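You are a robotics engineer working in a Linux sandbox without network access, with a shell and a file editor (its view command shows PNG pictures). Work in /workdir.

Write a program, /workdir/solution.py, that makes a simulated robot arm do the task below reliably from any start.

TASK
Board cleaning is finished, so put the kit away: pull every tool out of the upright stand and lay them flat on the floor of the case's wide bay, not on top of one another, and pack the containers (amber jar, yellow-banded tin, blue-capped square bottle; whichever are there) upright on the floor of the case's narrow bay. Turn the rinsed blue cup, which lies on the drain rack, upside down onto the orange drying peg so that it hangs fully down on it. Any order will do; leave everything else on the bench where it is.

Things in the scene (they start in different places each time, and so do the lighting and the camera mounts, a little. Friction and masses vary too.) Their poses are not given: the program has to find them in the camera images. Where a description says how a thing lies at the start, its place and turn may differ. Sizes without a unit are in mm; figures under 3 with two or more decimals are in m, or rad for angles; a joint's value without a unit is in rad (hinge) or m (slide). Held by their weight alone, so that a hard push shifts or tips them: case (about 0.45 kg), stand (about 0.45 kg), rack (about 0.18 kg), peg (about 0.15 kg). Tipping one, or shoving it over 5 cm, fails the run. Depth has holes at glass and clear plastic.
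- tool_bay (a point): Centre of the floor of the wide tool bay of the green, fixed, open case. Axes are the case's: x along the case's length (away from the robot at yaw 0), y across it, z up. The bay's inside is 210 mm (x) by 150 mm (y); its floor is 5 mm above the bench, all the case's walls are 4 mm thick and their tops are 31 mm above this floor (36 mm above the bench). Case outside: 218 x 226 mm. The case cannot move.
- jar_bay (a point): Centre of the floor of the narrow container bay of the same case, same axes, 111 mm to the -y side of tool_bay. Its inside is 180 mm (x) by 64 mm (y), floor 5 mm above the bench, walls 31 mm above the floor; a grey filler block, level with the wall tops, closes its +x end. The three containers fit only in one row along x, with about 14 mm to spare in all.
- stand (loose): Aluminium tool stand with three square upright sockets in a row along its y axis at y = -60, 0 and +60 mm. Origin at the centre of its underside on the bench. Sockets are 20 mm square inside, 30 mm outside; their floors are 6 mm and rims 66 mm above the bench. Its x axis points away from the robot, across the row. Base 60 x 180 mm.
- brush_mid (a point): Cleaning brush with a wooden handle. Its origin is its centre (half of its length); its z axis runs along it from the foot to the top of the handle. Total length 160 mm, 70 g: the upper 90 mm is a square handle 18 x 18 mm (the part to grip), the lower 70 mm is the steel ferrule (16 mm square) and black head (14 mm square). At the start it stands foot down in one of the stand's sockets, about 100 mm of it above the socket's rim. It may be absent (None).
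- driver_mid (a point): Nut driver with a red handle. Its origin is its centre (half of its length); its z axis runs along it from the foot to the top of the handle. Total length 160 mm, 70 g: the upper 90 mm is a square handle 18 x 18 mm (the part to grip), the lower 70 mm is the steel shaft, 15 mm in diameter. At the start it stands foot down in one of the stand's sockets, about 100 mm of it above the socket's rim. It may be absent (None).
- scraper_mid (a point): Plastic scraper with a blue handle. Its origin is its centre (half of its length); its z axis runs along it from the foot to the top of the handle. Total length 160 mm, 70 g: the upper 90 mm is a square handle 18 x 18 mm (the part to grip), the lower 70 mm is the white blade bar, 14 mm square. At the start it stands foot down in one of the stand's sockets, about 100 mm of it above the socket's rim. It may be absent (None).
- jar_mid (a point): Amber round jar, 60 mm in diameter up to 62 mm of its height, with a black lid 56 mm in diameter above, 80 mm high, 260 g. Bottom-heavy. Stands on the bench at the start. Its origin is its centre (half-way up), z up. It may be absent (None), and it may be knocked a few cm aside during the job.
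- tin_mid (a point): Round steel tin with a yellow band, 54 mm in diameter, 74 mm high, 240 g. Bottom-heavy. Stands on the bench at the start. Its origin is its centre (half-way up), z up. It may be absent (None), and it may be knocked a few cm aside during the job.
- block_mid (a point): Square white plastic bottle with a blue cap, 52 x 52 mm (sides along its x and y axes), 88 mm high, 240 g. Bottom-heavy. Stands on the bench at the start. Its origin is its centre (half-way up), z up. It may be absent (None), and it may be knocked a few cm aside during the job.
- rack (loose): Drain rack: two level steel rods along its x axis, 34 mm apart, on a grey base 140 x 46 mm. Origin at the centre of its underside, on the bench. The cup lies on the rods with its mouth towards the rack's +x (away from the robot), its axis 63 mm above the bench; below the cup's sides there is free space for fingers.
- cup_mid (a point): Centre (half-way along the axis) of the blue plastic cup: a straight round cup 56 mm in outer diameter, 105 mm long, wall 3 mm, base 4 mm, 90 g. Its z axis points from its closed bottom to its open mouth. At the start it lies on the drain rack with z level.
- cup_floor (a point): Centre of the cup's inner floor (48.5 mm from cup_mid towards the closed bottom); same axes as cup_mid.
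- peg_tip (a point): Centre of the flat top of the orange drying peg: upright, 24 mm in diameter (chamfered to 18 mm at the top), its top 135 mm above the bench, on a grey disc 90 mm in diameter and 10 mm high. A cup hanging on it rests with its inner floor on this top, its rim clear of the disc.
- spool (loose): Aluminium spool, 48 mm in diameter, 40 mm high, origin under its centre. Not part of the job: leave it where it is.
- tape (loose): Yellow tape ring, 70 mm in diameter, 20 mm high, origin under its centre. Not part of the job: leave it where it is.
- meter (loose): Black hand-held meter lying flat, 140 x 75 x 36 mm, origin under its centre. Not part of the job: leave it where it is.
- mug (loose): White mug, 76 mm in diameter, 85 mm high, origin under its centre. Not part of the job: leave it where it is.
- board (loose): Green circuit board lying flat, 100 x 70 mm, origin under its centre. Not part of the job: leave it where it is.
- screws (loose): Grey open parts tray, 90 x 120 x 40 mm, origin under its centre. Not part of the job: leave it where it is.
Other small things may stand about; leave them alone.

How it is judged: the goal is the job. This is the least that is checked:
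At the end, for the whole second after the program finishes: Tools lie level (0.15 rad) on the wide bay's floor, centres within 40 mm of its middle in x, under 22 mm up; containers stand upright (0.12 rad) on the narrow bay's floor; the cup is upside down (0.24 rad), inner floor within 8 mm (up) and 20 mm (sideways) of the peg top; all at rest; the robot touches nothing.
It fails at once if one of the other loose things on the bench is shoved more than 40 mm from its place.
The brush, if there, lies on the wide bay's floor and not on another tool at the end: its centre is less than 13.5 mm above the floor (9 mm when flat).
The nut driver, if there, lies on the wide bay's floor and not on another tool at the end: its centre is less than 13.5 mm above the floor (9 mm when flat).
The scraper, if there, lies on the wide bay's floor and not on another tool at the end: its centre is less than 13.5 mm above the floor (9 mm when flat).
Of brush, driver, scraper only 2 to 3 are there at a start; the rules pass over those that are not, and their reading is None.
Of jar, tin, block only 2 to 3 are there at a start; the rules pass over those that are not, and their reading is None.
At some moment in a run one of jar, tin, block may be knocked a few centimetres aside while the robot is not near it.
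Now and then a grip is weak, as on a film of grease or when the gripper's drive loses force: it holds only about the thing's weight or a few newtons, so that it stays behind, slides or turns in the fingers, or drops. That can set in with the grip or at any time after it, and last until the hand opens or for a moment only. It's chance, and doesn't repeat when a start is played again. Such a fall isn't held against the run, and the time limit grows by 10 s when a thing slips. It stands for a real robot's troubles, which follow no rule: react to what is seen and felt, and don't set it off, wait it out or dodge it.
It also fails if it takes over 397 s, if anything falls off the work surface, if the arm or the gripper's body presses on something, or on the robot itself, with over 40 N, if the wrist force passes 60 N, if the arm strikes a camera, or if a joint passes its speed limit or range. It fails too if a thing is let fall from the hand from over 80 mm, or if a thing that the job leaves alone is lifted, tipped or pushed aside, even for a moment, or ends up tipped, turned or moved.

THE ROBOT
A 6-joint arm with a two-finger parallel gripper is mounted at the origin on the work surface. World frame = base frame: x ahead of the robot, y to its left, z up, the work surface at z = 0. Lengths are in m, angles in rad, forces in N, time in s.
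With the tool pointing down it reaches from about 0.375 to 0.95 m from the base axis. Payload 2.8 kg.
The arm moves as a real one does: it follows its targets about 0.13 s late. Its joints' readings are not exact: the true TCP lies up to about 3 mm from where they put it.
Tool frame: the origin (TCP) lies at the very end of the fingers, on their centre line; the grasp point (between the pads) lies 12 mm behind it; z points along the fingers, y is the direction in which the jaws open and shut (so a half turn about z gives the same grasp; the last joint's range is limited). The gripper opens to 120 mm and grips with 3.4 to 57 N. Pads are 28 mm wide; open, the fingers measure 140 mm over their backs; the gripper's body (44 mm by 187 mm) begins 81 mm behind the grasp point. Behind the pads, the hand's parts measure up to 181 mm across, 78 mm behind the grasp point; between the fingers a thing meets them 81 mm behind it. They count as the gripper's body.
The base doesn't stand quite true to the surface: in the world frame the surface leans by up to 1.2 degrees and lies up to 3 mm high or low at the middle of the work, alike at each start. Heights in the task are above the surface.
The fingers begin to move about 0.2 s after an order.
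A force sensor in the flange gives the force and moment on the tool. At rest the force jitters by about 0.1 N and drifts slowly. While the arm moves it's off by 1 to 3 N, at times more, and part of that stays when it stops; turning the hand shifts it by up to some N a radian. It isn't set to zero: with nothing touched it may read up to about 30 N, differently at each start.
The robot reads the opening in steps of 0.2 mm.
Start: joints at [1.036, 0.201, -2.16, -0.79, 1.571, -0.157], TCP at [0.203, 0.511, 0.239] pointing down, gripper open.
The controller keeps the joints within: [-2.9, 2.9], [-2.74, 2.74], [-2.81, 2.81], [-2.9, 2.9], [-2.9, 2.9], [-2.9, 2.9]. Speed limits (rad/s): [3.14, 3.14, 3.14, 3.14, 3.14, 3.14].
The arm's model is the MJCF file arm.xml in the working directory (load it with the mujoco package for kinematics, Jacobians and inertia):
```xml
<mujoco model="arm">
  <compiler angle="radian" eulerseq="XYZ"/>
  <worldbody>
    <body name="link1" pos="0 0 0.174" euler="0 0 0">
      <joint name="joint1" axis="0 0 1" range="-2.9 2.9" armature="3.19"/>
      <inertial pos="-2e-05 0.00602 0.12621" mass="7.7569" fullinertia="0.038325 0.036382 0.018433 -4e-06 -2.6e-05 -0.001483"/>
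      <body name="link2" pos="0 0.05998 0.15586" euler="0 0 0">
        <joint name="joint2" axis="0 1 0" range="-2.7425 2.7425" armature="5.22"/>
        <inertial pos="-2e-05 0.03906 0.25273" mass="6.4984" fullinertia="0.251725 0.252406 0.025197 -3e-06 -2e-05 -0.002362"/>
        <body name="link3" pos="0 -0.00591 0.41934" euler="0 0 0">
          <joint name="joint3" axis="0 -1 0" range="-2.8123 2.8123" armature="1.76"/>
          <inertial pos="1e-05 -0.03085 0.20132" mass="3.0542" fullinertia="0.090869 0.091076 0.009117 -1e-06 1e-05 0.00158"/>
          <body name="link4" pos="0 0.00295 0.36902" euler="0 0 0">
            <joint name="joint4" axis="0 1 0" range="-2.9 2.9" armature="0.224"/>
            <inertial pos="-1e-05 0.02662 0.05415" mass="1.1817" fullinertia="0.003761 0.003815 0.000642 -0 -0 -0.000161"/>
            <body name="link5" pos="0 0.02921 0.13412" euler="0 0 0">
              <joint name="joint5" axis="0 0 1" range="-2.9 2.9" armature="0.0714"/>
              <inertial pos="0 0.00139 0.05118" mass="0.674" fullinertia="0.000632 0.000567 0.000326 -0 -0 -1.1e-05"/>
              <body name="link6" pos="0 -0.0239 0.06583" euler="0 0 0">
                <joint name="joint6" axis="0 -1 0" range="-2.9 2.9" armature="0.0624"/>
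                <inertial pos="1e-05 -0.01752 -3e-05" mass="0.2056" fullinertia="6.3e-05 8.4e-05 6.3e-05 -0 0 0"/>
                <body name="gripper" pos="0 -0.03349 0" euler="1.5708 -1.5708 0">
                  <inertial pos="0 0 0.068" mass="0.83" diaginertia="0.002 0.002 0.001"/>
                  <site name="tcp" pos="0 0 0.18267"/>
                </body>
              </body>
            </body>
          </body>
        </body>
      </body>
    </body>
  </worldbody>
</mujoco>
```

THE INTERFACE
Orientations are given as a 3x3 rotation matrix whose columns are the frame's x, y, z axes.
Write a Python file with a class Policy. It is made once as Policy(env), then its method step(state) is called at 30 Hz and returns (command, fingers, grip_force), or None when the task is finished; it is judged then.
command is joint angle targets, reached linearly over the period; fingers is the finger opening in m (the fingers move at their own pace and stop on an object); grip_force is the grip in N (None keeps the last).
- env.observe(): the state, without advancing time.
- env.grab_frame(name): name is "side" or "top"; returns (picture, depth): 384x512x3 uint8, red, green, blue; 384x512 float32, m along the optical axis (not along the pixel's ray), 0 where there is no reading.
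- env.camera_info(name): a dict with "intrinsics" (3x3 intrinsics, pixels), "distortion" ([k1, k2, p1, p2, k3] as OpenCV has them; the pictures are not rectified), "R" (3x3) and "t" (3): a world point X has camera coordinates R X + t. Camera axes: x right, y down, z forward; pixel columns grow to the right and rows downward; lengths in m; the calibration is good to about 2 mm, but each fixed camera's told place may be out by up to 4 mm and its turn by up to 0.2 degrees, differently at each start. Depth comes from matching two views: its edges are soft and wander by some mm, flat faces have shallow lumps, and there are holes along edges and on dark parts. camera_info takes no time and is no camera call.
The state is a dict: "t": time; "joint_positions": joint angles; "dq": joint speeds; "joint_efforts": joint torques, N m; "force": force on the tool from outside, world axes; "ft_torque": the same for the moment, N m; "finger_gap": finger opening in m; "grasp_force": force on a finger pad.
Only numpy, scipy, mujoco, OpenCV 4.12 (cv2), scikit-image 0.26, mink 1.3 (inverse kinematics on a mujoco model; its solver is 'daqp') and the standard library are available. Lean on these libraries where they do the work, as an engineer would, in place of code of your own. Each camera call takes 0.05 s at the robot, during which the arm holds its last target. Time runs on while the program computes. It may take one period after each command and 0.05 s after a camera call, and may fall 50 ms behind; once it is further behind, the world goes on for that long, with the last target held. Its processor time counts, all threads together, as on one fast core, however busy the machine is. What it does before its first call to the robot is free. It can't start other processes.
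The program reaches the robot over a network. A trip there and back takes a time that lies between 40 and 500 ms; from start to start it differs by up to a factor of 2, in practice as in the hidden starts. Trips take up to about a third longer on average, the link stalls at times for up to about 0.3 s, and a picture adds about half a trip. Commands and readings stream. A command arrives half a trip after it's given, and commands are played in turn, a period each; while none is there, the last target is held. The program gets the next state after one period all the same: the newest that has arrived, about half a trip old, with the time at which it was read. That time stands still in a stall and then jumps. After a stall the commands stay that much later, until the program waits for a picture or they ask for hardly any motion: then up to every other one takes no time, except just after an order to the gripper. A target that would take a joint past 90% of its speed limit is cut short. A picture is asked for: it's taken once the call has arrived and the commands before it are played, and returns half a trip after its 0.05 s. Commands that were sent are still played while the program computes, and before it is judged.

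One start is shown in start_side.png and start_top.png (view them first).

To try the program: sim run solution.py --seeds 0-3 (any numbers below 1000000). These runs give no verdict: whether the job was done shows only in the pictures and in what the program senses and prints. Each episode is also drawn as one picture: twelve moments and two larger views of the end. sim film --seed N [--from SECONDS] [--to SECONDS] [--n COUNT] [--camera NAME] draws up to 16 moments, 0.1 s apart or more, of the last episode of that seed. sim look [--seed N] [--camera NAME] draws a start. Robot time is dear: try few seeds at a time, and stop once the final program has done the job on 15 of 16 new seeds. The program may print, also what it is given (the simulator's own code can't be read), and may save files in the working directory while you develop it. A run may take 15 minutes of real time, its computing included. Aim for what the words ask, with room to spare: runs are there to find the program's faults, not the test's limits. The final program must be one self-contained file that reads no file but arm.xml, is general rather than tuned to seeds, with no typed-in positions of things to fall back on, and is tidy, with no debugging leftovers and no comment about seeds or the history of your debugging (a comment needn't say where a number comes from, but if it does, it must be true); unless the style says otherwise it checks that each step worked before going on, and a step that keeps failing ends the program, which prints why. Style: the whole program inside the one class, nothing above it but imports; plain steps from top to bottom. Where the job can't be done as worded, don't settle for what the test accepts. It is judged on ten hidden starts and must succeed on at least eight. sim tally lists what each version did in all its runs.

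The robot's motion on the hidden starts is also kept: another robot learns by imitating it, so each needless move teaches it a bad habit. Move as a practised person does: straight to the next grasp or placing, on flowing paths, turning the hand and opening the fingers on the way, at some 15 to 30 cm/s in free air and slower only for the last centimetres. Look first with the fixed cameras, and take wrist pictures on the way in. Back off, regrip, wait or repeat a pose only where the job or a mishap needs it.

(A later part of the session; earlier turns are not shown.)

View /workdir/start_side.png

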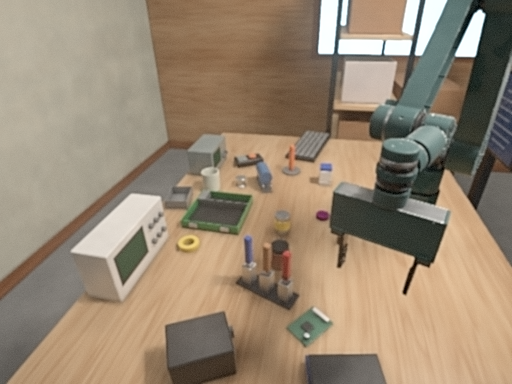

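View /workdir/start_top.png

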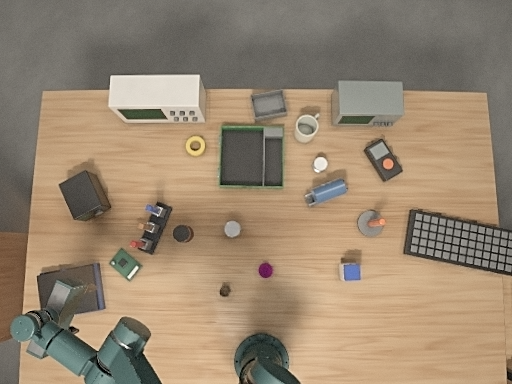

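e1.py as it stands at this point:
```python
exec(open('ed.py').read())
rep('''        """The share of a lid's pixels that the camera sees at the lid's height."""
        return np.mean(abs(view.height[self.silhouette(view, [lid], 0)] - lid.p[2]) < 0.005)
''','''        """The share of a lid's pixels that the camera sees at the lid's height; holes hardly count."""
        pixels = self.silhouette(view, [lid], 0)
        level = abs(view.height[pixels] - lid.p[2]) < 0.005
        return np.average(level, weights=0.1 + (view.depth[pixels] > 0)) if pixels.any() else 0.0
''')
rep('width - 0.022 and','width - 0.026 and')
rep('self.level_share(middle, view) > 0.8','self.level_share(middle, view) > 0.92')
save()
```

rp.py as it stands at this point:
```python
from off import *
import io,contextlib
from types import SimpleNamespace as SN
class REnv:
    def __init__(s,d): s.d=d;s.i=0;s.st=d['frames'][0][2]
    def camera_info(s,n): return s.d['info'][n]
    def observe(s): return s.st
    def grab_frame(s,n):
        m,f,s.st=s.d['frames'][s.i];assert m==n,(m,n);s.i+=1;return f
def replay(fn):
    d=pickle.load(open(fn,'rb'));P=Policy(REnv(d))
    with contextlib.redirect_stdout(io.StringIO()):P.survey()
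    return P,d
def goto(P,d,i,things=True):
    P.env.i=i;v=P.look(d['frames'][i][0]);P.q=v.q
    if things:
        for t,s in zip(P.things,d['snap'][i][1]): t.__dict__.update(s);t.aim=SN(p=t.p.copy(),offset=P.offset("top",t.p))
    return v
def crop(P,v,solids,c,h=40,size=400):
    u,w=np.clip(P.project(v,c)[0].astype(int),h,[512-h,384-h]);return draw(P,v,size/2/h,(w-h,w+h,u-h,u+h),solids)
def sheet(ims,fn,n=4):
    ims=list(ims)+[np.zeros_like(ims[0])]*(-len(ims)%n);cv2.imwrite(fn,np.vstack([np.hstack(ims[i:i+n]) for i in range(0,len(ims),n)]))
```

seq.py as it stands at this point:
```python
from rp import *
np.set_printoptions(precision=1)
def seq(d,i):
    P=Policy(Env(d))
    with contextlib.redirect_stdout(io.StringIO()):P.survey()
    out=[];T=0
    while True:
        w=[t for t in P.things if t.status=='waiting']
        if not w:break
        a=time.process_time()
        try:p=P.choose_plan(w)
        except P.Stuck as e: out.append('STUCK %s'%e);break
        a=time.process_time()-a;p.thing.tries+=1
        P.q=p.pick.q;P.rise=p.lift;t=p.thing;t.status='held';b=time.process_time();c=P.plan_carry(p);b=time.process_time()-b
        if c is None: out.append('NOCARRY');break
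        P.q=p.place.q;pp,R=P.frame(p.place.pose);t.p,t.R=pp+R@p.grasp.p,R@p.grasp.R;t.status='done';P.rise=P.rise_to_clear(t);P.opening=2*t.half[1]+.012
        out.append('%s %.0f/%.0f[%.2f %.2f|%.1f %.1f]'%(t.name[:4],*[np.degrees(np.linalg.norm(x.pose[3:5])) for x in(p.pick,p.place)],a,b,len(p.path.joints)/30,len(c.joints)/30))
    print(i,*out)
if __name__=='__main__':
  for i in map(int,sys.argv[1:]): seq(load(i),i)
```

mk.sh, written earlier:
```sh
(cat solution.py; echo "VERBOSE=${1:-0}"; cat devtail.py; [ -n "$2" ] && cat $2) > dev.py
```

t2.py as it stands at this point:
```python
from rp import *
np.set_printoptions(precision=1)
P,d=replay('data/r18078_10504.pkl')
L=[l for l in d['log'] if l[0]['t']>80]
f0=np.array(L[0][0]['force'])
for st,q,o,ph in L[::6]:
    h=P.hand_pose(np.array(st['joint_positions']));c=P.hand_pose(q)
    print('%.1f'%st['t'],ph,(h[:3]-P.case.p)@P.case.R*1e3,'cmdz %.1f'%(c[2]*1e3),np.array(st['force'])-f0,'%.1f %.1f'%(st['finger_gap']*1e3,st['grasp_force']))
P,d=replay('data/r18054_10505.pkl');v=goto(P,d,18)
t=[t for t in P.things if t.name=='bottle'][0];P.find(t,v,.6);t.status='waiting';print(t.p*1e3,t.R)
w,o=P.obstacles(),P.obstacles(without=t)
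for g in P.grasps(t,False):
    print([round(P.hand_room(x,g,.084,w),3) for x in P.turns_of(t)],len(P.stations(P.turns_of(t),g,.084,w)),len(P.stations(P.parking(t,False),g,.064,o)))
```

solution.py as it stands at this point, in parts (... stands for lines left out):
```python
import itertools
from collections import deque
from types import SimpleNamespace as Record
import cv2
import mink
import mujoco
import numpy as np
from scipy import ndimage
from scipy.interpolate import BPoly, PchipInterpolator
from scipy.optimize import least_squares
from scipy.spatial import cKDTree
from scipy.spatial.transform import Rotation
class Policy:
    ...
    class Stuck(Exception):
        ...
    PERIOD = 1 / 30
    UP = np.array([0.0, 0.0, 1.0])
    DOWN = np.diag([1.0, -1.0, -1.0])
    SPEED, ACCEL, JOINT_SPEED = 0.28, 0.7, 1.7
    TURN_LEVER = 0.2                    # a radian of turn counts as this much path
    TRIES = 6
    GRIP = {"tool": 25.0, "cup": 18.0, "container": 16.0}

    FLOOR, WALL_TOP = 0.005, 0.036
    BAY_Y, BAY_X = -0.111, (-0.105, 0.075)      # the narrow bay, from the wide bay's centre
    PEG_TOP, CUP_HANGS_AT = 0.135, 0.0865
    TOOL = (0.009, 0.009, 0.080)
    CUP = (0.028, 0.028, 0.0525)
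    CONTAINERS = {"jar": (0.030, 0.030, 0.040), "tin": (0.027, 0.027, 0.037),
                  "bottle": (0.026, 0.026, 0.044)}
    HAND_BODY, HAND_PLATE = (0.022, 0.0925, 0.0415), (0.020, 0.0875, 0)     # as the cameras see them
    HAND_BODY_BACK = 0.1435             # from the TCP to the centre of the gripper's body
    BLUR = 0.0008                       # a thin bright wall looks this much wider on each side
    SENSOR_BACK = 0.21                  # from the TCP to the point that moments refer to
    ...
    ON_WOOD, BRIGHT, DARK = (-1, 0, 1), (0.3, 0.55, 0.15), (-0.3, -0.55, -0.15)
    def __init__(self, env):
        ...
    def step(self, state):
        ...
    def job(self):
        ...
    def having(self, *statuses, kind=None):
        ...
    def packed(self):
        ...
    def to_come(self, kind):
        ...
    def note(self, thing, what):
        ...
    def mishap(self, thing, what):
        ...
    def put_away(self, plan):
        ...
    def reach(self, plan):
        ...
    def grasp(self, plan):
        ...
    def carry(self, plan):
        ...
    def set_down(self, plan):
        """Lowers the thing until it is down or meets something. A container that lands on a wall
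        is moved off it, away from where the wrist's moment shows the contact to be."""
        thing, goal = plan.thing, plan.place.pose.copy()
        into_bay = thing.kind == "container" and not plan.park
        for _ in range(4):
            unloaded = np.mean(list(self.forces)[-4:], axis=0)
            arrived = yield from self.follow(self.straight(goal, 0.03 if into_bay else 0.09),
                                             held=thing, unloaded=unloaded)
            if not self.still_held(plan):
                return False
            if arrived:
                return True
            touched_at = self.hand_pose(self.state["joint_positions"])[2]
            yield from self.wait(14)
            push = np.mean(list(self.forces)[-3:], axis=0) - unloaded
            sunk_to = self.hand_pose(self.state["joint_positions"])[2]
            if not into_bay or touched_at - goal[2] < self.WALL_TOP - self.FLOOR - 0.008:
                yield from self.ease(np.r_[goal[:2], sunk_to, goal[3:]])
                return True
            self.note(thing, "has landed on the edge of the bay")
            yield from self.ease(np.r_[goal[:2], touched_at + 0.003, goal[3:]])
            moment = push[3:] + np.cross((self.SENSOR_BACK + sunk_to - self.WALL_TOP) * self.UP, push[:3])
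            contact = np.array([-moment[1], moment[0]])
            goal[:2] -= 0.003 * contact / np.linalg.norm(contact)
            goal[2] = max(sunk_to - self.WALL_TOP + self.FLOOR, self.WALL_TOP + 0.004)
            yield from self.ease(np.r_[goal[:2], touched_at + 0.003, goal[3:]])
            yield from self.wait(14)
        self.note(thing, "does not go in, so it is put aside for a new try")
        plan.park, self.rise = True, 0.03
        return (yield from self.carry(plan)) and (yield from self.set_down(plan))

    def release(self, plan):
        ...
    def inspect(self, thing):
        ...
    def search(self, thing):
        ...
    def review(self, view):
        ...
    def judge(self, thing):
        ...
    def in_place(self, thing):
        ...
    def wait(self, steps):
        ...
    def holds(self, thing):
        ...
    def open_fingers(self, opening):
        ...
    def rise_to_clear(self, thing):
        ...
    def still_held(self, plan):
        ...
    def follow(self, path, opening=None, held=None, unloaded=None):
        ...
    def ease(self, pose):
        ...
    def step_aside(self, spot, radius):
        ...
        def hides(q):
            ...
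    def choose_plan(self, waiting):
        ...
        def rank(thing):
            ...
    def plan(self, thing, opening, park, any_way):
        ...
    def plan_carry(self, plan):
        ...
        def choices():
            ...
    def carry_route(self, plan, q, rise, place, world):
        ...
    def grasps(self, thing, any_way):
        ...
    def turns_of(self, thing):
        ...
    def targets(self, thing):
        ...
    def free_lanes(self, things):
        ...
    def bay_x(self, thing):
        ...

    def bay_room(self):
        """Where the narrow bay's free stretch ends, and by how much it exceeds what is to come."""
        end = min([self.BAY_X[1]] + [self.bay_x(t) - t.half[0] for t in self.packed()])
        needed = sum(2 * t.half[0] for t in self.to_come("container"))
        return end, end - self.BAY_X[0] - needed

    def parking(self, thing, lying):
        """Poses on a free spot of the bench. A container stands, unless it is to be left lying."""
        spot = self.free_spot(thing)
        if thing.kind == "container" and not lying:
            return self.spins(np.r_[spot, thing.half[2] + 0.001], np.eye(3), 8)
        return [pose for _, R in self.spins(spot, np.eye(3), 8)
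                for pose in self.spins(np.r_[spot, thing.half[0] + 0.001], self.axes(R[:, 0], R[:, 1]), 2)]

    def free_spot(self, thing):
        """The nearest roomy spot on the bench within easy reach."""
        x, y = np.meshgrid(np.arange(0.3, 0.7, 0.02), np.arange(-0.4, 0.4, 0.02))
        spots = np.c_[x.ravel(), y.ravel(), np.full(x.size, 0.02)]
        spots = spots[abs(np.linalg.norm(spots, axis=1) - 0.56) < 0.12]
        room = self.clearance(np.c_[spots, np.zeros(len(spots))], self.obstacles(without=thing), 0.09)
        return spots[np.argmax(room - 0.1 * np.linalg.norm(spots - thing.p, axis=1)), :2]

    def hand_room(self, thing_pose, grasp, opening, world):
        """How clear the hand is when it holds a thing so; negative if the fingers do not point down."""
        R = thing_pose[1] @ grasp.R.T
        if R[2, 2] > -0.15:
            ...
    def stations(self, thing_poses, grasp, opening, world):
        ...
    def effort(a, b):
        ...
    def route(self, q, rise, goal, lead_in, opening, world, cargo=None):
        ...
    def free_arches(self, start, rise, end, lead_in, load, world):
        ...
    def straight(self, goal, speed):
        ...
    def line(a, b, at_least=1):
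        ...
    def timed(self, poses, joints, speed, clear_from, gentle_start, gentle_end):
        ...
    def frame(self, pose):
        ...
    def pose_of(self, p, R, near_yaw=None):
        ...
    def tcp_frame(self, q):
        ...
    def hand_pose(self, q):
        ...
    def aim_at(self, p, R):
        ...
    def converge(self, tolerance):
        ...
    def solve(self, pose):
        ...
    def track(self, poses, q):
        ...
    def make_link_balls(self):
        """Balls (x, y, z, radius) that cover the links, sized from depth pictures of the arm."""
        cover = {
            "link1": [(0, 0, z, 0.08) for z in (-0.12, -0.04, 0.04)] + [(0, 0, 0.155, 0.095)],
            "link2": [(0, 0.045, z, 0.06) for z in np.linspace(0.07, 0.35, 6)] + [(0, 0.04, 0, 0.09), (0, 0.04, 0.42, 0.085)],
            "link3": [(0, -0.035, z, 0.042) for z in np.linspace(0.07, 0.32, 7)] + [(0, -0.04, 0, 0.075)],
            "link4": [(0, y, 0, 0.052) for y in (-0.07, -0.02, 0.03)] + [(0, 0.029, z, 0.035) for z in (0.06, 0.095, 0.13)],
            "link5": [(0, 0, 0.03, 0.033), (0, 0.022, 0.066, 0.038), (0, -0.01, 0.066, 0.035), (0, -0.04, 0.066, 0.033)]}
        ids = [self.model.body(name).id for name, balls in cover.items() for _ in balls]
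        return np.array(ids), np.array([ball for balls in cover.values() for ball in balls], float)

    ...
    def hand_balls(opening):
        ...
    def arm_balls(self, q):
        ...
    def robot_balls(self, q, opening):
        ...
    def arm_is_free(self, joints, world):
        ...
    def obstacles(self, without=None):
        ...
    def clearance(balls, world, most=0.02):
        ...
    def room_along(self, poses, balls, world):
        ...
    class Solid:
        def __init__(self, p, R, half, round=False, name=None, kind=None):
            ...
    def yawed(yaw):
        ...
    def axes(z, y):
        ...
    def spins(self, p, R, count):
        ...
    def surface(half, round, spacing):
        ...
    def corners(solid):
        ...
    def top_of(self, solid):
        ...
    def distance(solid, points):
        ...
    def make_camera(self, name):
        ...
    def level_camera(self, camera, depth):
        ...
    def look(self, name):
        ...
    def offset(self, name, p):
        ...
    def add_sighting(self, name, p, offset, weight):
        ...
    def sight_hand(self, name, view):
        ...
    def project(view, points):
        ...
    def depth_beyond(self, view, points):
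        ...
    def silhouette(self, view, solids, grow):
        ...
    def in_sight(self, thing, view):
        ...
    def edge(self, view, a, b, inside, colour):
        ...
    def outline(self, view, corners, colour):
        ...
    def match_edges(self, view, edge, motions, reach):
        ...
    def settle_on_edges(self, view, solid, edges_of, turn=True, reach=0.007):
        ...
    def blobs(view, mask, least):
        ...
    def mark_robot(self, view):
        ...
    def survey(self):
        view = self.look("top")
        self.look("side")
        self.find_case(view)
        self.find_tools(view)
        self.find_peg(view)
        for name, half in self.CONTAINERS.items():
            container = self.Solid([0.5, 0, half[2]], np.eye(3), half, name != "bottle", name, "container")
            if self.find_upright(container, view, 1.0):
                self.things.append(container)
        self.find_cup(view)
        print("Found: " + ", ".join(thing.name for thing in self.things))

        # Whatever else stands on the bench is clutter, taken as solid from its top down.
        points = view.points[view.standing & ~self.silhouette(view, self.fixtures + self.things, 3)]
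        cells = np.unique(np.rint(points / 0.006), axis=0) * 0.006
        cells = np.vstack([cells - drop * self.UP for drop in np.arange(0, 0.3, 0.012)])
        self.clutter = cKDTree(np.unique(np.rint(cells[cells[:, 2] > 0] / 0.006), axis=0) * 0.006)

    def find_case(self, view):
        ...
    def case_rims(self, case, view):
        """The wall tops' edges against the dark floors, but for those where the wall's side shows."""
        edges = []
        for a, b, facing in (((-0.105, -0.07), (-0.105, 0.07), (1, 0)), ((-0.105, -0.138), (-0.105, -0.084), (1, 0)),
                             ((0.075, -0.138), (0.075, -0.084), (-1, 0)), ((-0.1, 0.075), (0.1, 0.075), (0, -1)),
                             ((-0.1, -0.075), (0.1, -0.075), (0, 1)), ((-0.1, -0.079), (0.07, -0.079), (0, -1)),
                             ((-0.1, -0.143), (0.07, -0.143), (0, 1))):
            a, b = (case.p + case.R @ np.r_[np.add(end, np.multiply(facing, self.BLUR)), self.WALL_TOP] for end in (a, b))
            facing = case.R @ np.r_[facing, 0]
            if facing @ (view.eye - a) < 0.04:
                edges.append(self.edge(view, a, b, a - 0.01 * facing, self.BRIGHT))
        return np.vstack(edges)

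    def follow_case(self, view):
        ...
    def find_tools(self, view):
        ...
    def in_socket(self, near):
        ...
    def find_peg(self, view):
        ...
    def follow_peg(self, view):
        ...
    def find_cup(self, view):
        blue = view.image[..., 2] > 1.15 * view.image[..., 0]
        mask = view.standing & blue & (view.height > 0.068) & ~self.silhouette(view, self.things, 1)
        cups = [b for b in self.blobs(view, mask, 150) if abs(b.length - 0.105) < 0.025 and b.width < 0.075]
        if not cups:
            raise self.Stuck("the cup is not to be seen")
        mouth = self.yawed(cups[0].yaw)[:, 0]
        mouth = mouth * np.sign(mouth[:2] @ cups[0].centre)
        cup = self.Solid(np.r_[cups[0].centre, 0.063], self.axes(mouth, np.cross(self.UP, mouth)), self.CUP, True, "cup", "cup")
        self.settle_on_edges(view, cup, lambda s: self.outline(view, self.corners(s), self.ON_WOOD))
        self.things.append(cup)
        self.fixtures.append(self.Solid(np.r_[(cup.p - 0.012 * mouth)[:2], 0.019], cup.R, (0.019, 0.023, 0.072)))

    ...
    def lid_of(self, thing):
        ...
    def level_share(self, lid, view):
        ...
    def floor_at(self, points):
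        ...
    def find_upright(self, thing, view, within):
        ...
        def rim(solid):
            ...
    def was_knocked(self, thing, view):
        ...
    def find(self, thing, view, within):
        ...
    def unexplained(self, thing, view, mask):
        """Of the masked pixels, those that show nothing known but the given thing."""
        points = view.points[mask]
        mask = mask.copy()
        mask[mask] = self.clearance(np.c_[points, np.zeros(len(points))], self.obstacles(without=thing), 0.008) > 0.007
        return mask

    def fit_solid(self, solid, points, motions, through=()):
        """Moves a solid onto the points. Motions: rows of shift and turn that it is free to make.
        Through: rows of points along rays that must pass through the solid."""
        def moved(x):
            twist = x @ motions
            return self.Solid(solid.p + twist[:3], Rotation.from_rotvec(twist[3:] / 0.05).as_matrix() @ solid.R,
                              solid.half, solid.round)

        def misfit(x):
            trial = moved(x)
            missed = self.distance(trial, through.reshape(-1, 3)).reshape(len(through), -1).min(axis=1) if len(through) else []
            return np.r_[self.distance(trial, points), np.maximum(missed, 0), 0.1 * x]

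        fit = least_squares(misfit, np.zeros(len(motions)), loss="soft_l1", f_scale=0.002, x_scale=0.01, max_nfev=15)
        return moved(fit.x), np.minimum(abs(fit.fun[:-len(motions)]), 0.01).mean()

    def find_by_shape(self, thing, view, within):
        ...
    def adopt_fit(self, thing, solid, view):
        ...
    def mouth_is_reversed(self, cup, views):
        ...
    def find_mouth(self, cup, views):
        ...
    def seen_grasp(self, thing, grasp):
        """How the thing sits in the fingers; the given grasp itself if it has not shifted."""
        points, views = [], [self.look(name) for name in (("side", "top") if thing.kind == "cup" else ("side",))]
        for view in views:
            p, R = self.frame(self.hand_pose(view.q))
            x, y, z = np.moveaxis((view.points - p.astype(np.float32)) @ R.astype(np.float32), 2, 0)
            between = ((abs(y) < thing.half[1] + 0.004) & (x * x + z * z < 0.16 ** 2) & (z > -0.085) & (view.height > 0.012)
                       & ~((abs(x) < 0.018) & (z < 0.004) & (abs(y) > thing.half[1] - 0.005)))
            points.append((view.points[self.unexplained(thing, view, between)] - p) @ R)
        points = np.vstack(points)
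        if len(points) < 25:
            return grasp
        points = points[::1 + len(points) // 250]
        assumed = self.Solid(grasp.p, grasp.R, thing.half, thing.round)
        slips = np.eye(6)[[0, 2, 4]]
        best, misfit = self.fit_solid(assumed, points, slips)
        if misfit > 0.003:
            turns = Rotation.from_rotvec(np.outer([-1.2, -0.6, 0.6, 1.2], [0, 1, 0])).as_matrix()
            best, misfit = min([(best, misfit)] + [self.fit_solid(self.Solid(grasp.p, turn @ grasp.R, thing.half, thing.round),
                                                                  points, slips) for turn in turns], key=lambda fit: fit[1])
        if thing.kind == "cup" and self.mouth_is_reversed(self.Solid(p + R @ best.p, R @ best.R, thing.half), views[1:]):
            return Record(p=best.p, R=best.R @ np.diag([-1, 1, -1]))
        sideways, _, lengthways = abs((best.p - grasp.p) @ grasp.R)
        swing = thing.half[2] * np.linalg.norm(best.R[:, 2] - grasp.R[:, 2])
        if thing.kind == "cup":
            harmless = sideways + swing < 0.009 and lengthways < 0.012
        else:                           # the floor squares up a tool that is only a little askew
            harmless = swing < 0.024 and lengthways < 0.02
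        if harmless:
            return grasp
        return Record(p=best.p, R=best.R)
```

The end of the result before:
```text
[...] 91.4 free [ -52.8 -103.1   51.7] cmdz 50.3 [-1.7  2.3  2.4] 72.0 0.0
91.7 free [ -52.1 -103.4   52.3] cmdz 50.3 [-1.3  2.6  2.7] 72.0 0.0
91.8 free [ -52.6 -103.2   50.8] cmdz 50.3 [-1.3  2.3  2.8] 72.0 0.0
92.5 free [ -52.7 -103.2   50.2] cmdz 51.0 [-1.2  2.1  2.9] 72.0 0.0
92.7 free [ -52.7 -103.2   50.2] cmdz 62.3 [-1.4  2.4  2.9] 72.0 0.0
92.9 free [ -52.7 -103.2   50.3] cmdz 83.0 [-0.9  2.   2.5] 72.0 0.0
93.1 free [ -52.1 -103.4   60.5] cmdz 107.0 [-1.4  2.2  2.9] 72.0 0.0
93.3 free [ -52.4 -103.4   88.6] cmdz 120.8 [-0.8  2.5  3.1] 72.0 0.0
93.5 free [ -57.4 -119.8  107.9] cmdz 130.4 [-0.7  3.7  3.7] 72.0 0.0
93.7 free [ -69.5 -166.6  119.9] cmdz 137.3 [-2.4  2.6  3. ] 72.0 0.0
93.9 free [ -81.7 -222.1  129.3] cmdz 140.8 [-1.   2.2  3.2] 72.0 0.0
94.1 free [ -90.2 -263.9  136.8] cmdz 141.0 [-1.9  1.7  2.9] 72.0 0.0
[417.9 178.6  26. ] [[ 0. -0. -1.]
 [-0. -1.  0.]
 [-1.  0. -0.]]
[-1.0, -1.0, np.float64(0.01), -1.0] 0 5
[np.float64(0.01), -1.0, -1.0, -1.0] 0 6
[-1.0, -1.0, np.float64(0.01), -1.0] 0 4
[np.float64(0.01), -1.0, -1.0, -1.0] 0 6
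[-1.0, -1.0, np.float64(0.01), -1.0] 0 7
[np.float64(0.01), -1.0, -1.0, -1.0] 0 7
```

```bash
cd /workdir && export OMP_NUM_THREADS=1 && cat > e1.py <<'E'
exec(open('ed.py').read())
between('    def parking(self','    def free_spot','''    def parking(self, thing, lying):
        """Poses on a free spot of the bench. A container stands, unless it is to be left lying;
        what lies must point so that the hand can then take it in the usual way."""
        spot = self.free_spot(thing)
        if thing.kind == "container" and not lying:
            return self.spins(np.r_[spot, thing.half[2] + 0.001], np.eye(3), 8)
        poses, others = [], self.obstacles(without=thing)
        for p, R in self.spins(np.r_[spot, thing.half[0] + 0.001], np.eye(3), 8):
            parked = self.Solid(p, self.axes(R[:, 0], R[:, 1]), thing.half, thing.round, kind=thing.kind)
            if any(self.stations(self.turns_of(parked), grasp, 2 * thing.half[1] + 0.032, others)
                   for grasp in itertools.islice(self.grasps(parked, False), 4)):
                poses += self.spins(p, parked.R, 2)
        return poses

''')
rep('TRIES = 6','TRIES = 8')
rep('abs(np.linalg.norm(spots, axis=1) - 0.56) < 0.12','abs(np.linalg.norm(spots, axis=1) - 0.58) < 0.11')
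rep('''            sunk_to = self.hand_pose(self.state["joint_positions"])[2]
''','''            sunk_to = self.hand_pose(self.state["joint_positions"])[2]
            if into_bay and np.linalg.norm(push[:3]) < 4:       # it has slid past the edge
                continue
''')
save()
E
python e1.py; cat > t2.py <<'E'
from rp import *
np.set_printoptions(precision=2)
for fn,i in(('data/r18054_10505.pkl',15),('data/r18054_10505.pkl',18),('data/r18053_10502.pkl',15),('data/r18053_10502.pkl',18)):
    P,d=replay(fn);v=goto(P,d,i)
    t=[t for t in P.things if t.name=='bottle'][0];P.find(t,v,.6);t.status='waiting';print(t.p*1e3,t.R[:,2])
    for k in range(4):
        a=time.process_time();p=P.choose_plan([t]);pp,R=P.frame(p.place.pose);t.p,t.R=pp+R@p.grasp.p,R@p.grasp.R;P.q=p.place.q;P.rise=.1
        print('  ',p.park,t.p,t.R[:,2],time.process_time()-a)
        if not p.park:break
E
python t2.py
```

View /workdir/pics/film_38_8.png

```text
[546.65  33.95  31.  ] [-0.99  0.14 -0.  ]
   True [0.42 0.22 0.03] [-1.  0.  0.] 0.23056160599999997
   True [0.42 0.22 0.04] [0. 0. 1.] 0.15458565899999988
   False [0.62 0.02 0.05] [0. 0. 1.] 0.11981047499999997
[417.87 178.57  26.  ] [-1.    0.03 -0.  ]
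   True [0.42 0.22 0.03] [-1.  0.  0.] 0.2159183490000003
   True [0.42 0.22 0.04] [0. 0. 1.] 0.13569735200000022
   False [0.62 0.02 0.05] [0. 0. 1.] 0.12899291900000032
[563.81  20.18  31.  ] [-0.99 -0.17  0.  ]
   True [ 0.46 -0.14  0.03] [-1.  0.  0.] 0.25242571999999974
   True [ 0.46 -0.14  0.04] [-0. -0.  1.] 0.13717102800000003
   False [0.65 0.03 0.05] [ 0. -0.  1.] 0.1078429949999995
[441.25 -82.35  26.  ] [-1.    0.01 -0.  ]
   True [ 0.46 -0.14  0.03] [-1.  0.  0.] 0.23757940399999988
   True [ 0.46 -0.14  0.04] [-0. -0.  1.] 0.14008410699999985
   False [0.65 0.03 0.05] [ 0. -0.  1.] 0.1048093450000005
```

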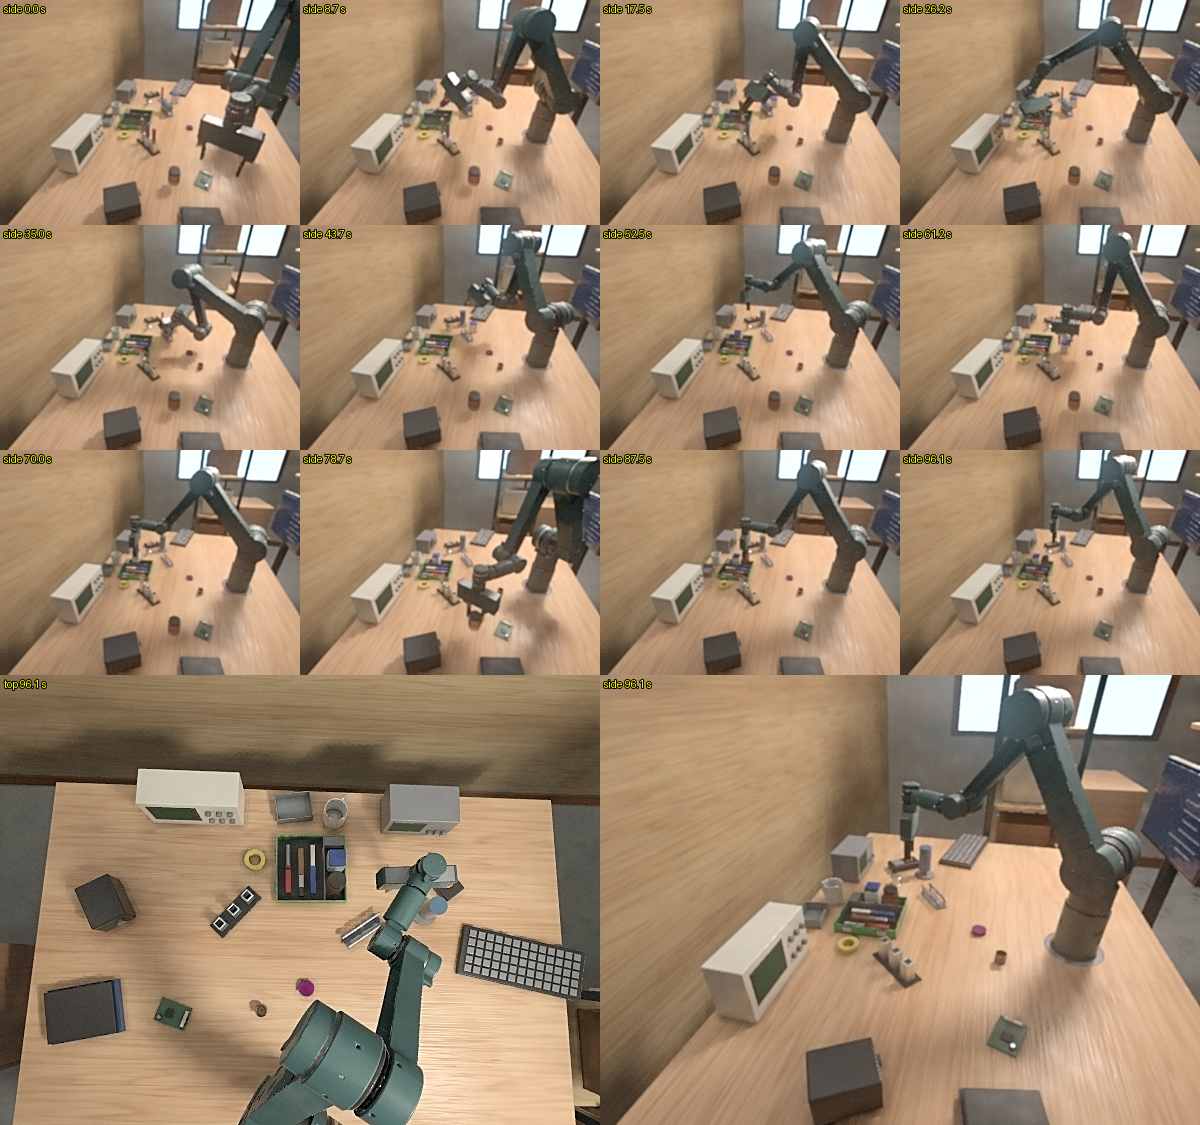

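```bash
cd /workdir && export OMP_NUM_THREADS=1 && sed -i 's/itertools.islice(self.grasps(parked, False), 4)/itertools.islice(self.grasps(parked, False), 2)/' solution.py && python t2.py; awk 'length>120{print NR": "$0}' solution.py; for f in $(grep -oP '(?<=def )\w+' solution.py); do c=$(grep -c "\b$f\b" solution.py); [ $c -lt 2 ] && echo unused $f; done; for f in $(grep -oP '\b[A-Z_]{3,}\b' solution.py|sort -u); do c=$(grep -c "\b$f\b" solution.py); [ $c -lt 2 ] && echo unused $f; done; python -m pyflakes solution.py
```

```text
[546.65  33.95  31.  ] [-0.99  0.14 -0.  ]
   True [0.42 0.22 0.03] [-0.71  0.71  0.  ] 0.22339694499999996
   True [0.42 0.22 0.04] [0. 0. 1.] 0.19437424700000006
   False [0.62 0.02 0.05] [0. 0. 1.] 0.11846715099999972
[417.87 178.57  26.  ] [-1.    0.03 -0.  ]
   True [0.42 0.22 0.03] [-0.71  0.71  0.  ] 0.16108321099999978
   True [0.42 0.22 0.04] [0. 0. 1.] 0.171552186
   False [0.62 0.02 0.05] [0. 0. 1.] 0.07851478000000034
[563.81  20.18  31.  ] [-0.99 -0.17  0.  ]
   True [ 0.46 -0.14  0.03] [-0.71 -0.71 -0.  ] 0.19287288200000008
   True [ 0.46 -0.14  0.04] [-0. -0.  1.] 0.1675275670000005
   False [0.65 0.03 0.05] [ 0. -0.  1.] 0.08260729700000002
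[441.25 -82.35  26.  ] [-1.    0.01 -0.  ]
   True [ 0.46 -0.14  0.03] [-0.71 -0.71 -0.  ] 0.18972144900000032
   True [ 0.46 -0.14  0.04] [-0. -0.  1.] 0.17276112800000032
   False [0.65 0.03 0.05] [ 0. -0.  1.] 0.07318904800000059
425:             closes = [pose for pose in self.turns_of(thing) if self.hand_room(pose, grasp, 2 * thing.half[1], others) > 0]
745:             "link2": [(0, 0.045, z, 0.06) for z in np.linspace(0.07, 0.35, 6)] + [(0, 0.04, 0, 0.09), (0, 0.04, 0.42, 0.085)],
747:             "link4": [(0, y, 0, 0.052) for y in (-0.07, -0.02, 0.03)] + [(0, 0.029, z, 0.035) for z in (0.06, 0.095, 0.13)],
748:             "link5": [(0, 0, 0.03, 0.033), (0, 0.022, 0.066, 0.038), (0, -0.01, 0.066, 0.035), (0, -0.04, 0.066, 0.033)]}
985:         profile = (cv2.remap(view.image, across[..., 0], across[..., 1], cv2.INTER_CUBIC) * edge[:, None, 5:]).sum(axis=2)
1088:             a, b = (case.p + case.R @ np.r_[np.add(end, np.multiply(facing, self.BLUR)), self.WALL_TOP] for end in (a, b))
1158:         cup = self.Solid(np.r_[cups[0].centre, 0.063], self.axes(mouth, np.cross(self.UP, mouth)), self.CUP, True, "cup", "cup")
1249:             missed = self.distance(trial, through.reshape(-1, 3)).reshape(len(through), -1).min(axis=1) if len(through) else []
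1334:             between = ((abs(y) < thing.half[1] + 0.004) & (x * x + z * z < 0.16 ** 2) & (z > -0.085) & (view.height > 0.012)
1346:             best, misfit = min([(best, misfit)] + [self.fit_solid(self.Solid(grasp.p, turn @ grasp.R, thing.half, thing.round),
1347:                                                                   points, slips) for turn in turns], key=lambda fit: fit[1])
1348:         if thing.kind == "cup" and self.mouth_is_reversed(self.Solid(p + R @ best.p, R @ best.R, thing.half), views[1:]):
unused step
unused INTER_CUBIC
unused MORPH_CLOSE
unused MORPH_ELLIPSE
unused MORPH_OPEN
```

```bash
cd /workdir && export OMP_NUM_THREADS=1 && cat > e1.py <<'E'
exec(open('ed.py').read())
rep('''            closes = [pose for pose in self.turns_of(thing) if self.hand_room(pose, grasp, 2 * thing.half[1], others) > 0]
''','''            closes = [pose for pose in self.turns_of(thing)
                      if self.hand_room(pose, grasp, 2 * thing.half[1], others) > 0]
''')
between('        cover = {','        ids = [self.model','''        cover = {
            "link1": [*((0, 0, z, 0.08) for z in (-0.12, -0.04, 0.04)), (0, 0, 0.155, 0.095)],
            "link2": [*((0, 0.045, z, 0.06) for z in np.linspace(0.07, 0.35, 6)),
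                      (0, 0.04, 0, 0.09), (0, 0.04, 0.42, 0.085)],
            "link3": [*((0, -0.035, z, 0.042) for z in np.linspace(0.07, 0.32, 7)), (0, -0.04, 0, 0.075)],
            "link4": [*((0, y, 0, 0.052) for y in (-0.07, -0.02, 0.03)),
                      *((0, 0.029, z, 0.035) for z in (0.06, 0.095, 0.13))],
            "link5": [(0, 0, 0.03, 0.033), (0, 0.022, 0.066, 0.038),
                      (0, -0.01, 0.066, 0.035), (0, -0.04, 0.066, 0.033)]}
''')
rep('''        profile = (cv2.remap(view.image, across[..., 0], across[..., 1], cv2.INTER_CUBIC) * edge[:, None, 5:]).sum(axis=2)
''','''        colours = cv2.remap(view.image, across[..., 0], across[..., 1], cv2.INTER_CUBIC)
        profile = (colours * edge[:, None, 5:]).sum(axis=2)
''')
rep('''            a, b = (case.p + case.R @ np.r_[np.add(end, np.multiply(facing, self.BLUR)), self.WALL_TOP] for end in (a, b))
            facing = case.R @ np.r_[facing, 0]
''','''            facing = case.R @ np.r_[facing, 0]
            a, b = (case.p + case.R @ np.r_[end, self.WALL_TOP] + self.BLUR * facing for end in (a, b))
''')
rep('''        cup = self.Solid(np.r_[cups[0].centre, 0.063], self.axes(mouth, np.cross(self.UP, mouth)), self.CUP, True, "cup", "cup")
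''','''        R = self.axes(mouth, np.cross(self.UP, mouth))
        cup = self.Solid(np.r_[cups[0].centre, self.CUP_LIES_AT], R, self.CUP, True, "cup", "cup")
''')
rep('''        self.fixtures.append(self.Solid(np.r_[(cup.p - 0.012 * mouth)[:2], 0.019], cup.R, (0.019, 0.023, 0.072)))
''','''        rack = self.Solid(np.r_[(cup.p - 0.012 * mouth)[:2], 0.019], cup.R, (0.019, 0.023, 0.072))
        self.fixtures.append(rack)
''')
rep('PEG_TOP, CUP_HANGS_AT = 0.135, 0.0865','PEG_TOP, CUP_LIES_AT, CUP_HANGS_AT = 0.135, 0.063, 0.0865')
rep('''            missed = self.distance(trial, through.reshape(-1, 3)).reshape(len(through), -1).min(axis=1) if len(through) else []
''','''            missed = self.distance(trial, through.reshape(-1, 3)).reshape(through.shape[:2]).min(axis=1)
''')
rep('motions, through=()):','motions, through=np.zeros((0, 1, 3))):')
rep('''            between = ((abs(y) < thing.half[1] + 0.004) & (x * x + z * z < 0.16 ** 2) & (z > -0.085) & (view.height > 0.012)
                       & ~((abs(x) < 0.018) & (z < 0.004) & (abs(y) > thing.half[1] - 0.005)))
''','''            fingers = (abs(x) < 0.018) & (z < 0.004) & (abs(y) > thing.half[1] - 0.005)
            between = ((abs(y) < thing.half[1] + 0.004) & (x * x + z * z < 0.16 ** 2) & (z > -0.085)
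                       & (view.height > 0.012) & ~fingers)
''')
between('            best, misfit = min([(best, misfit)]','            return Record(p=best.p, R=best.R @','''            fits = [self.fit_solid(self.Solid(grasp.p, turn @ grasp.R, thing.half, thing.round), points, slips)
                    for turn in turns]
            best, misfit = min([(best, misfit)] + fits, key=lambda fit: fit[1])
        seen = self.Solid(p + R @ best.p, R @ best.R, thing.half)
        if thing.kind == "cup" and self.mouth_is_reversed(seen, views[1:]):
''')
rep('''self.Solid([0.5, 0, half[2]], np.eye(3), half, name != "bottle", name, "container")
            if self.find_upright(container, view, 1.0):''','''self.Solid(np.zeros(3), np.eye(3), half, name != "bottle", name, "container")
            if self.find_upright(container, view, np.inf):''')
rep('''        print("Found: " + ", ".join(thing.name for thing in self.things))
''','''        print("Found: " + ", ".join(thing.name for thing in self.things))
        if len(self.to_come("container")) < 2:
            raise self.Stuck("fewer than two containers are to be seen")
''')
save()
E
python e1.py; awk 'length>120' solution.py; python seq.py 0 4 7; python t2.py | head -4; sh mk.sh 0; sim run dev.py --seeds 20-23
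```

```text
0 tool 55/35[0.21 0.10|3.7 3.8] tool 55/35[0.19 0.05|3.1 3.6] cup 33/57[0.26 0.08|2.7 3.5] bott 0/0[0.07 0.03|4.2 2.6] jar 0/0[0.08 0.03|2.7 2.6]
4 tool 65/25[0.31 0.13|2.3 4.3] tool 55/35[0.14 0.05|3.4 3.9] tool 55/35[0.14 0.06|3.5 4.1] cup 33/57[0.21 0.08|2.7 3.3] tin 0/0[0.11 0.04|3.0 2.5] bott 0/0[0.14 0.12|3.9 3.9]
7 tool 55/35[0.25 0.12|2.7 4.5] tool 55/35[0.17 0.05|3.0 3.7] tool 65/25[0.15 0.05|2.9 3.8] cup 33/57[0.20 0.06|2.7 3.4] bott 0/0[0.09 0.05|4.7 2.9] jar 0/0[0.12 0.05|2.9 2.7] tin 0/0[0.13 0.06|3.4 3.4]
[546.65  33.95  31.  ] [-0.99  0.14 -0.  ]
   True [0.42 0.22 0.03] [-0.71  0.71  0.  ] 0.21247804599999998
   True [0.42 0.22 0.04] [0. 0. 1.] 0.19094254900000007
   False [0.62 0.02 0.05] [0. 0. 1.] 0.09412878300000016
seed 20: ran (80.18 s, 1.99 s of it while the program computed)
  peaks (forces smoothed over 0.04 s; joint_speed as a share of its limit): {'wrist_N': 5.9, 'joint_speed': 0.53}
  printed:
    Found: tool 1, tool 2, tool 3, jar, tin, bottle, cup
     15.6    find 6 tool 3 placed True d [ 9.3 -1.8 -0.5] p [677.7  94.7  14. ] axis [-100.    -0.5    0. ]
     49.0    find 17 cup placed True d [-0.1 -1.8 -2.5] p [ 509.6 -417.6   85. ] axis [  2.5  -5.1 -99.8]
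     59.7    find 20 bottle placed True d [-4.2 -2.9  0. ] p [708.9  24.8  49. ] axis [  0.   0. 100.]
     70.7    find 23 jar placed True d [ 0.7 -3.6 -0. ] p [652.3  23.8  45. ] axis [  0.   0. 100.]
     78.7    find 25 tin placed True d [ 0.9 -1.3 -0. ] p [594.7  25.7  42. ] axis [  0.   0. 100.]
    Everything is put away.
     78.7 END [('tool 1', 'done'), ('tool 2', 'done'), ('tool 3', 'done'), ('jar', 'done'), ('tin', 'done'), ('bottle', 'done'), ('cup', 'done')]
    /workdir/data/r18314_18234.pkl
seed 21: ran (77.12 s, 2.13 s of it while the program computed)
  peaks (forces smoothed over 0.04 s; joint_speed as a share of its limit): {'wrist_N': 3.74, 'joint_speed': 0.53}
  printed:
    Found: tool 1, tool 2, tool 3, jar, tin, bottle, cup
     36.1    find 12 tool 2 placed True d [12.2 -0.5 -0.5] p [660.   31.3  14. ] axis [-99.9   4.3   0. ]
     47.5    find 17 jar waiting True d [ 43.  -13.5   0. ] p [442.3 251.9  40. ] axis [  0.   0. 100.]
     53.1    find 18 cup placed True d [ 1.4 -0.  -4.4] p [ 558.5 -361.4   83.1] axis [   2.1   -0.9 -100. ]
     58.1    find 20 tin placed True d [-0.8 -0.5  0. ] p [679.4 -82.2  42. ] axis [  0.   0. 100.]
     68.2    find 23 bottle placed True d [2.7 3.4 0. ] p [627.6 -73.2  49. ] axis [  0.   0. 100.]
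     75.6    find 25 jar placed True d [5.9 3.8 0. ] p [574.7 -67.6  45. ] axis [  0.   0. 100.]
    Everything is put away.
     75.6 END [('tool 1', 'done'), ('tool 2', 'done'), ('tool 3', 'done'), ('jar', 'done'), ('tin', 'done'), ('bottle', 'done'), ('cup', 'done')]
    /workdir/data/r18312_18237.pkl
seed 22: ran (75.93 s, 1.88 s of it while the program computed)
  peaks (forces smoothed over 0.04 s; joint_speed as a share of its limit): {'wrist_N': 6.19, 'joint_speed': 0.54}
  printed:
    Found: tool 1, tool 2, jar, tin, bottle, cup
     26.3    find 9 bottle waiting True d [ -2.9 118.9   0. ] p [ 442.  -271.4   44. ] axis [  0.   0. 100.]
    37.4 s, bottle: has been knocked aside
     39.2    find 14 cup placed True d [ 2.8 -2.1 -2.7] p [ 582.2 -278.9   84.7] axis [   2.    -1.8 -100. ]
     39.2    find 14 bottle lost True d [   2.2 -119.2    0. ] p [ 448.4 -390.5   44. ] axis [  0.   0. 100.]
     40.8    find 15 bottle lost True d [-0.2  0.8  0. ] p [ 448.1 -389.7   44. ] axis [  0.   0. 100.]
     40.8 PLAN bottle 0.04s tilt 0/0 [-0.9  0.7 -2.1 -1.2  1.6 -0.9] [-0.4  0.6 -2.3 -1.3  1.6 -0.4] 
     54.4    find 19 bottle placed True d [-0.7  6.4  0. ] p [ 519.8 -133.2   49. ] axis [  0.   0. 100.]
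     66.1    find 22 jar placed True d [5.2 1.1 0. ] p [ 467.  -140.4   45. ] axis [  0.   0. 100.]
     74.4    find 24 tin placed True d [-0.1  0.1  0. ] p [ 406.  -143.5   42. ] axis [  0.   0. 100.]
    Everything is put away.
     74.4 END [('tool 1', 'done'), ('tool 2', 'done'), ('jar', 'done'), ('tin', 'done'), ('bottle', 'done'), ('cup', 'done')]
    /workdir/data/r18301_18241.pkl
seed 23: ran (58.54 s, 1.28 s of it while the program computed)
  peaks (forces smoothed over 0.04 s; joint_speed as a share of its limit): {'wrist_N': 4.07, 'joint_speed': 0.5}
  printed:
    Found: tool 1, tool 2, jar, bottle, cup
     39.0    find 14 cup placed True d [ 0.1 -1.2 -3.5] p [ 615.5 -313.2   84. ] axis [   0.7   -2.3 -100. ]
    49.6 s, case: has been shifted
     49.6    find 17 bottle placed True d [-5.5 -6.8 -0. ] p [699.2 -20.6  49. ] axis [  0.   0. 100.]
     57.0    find 19 jar placed True d [ 1.8 -2.4 -0. ] p [634.1  -8.8  45. ] axis [  0.   0. 100.]
    Everything is put away.
     57.0 END [('tool 1', 'done'), ('tool 2', 'done'), ('jar', 'done'), ('bottle', 'done'), ('cup', 'done')]
    /workdir/data/r18290_18239.pkl
seed 20 drawn, picture: /workdir/pics/film_42_20.png
seed 21 drawn, picture: /workdir/pics/film_42_21.png
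seed 22 drawn, picture: /workdir/pics/film_42_22.png
seed 23 drawn, picture: /workdir/pics/film_42_23.png
4 run
```

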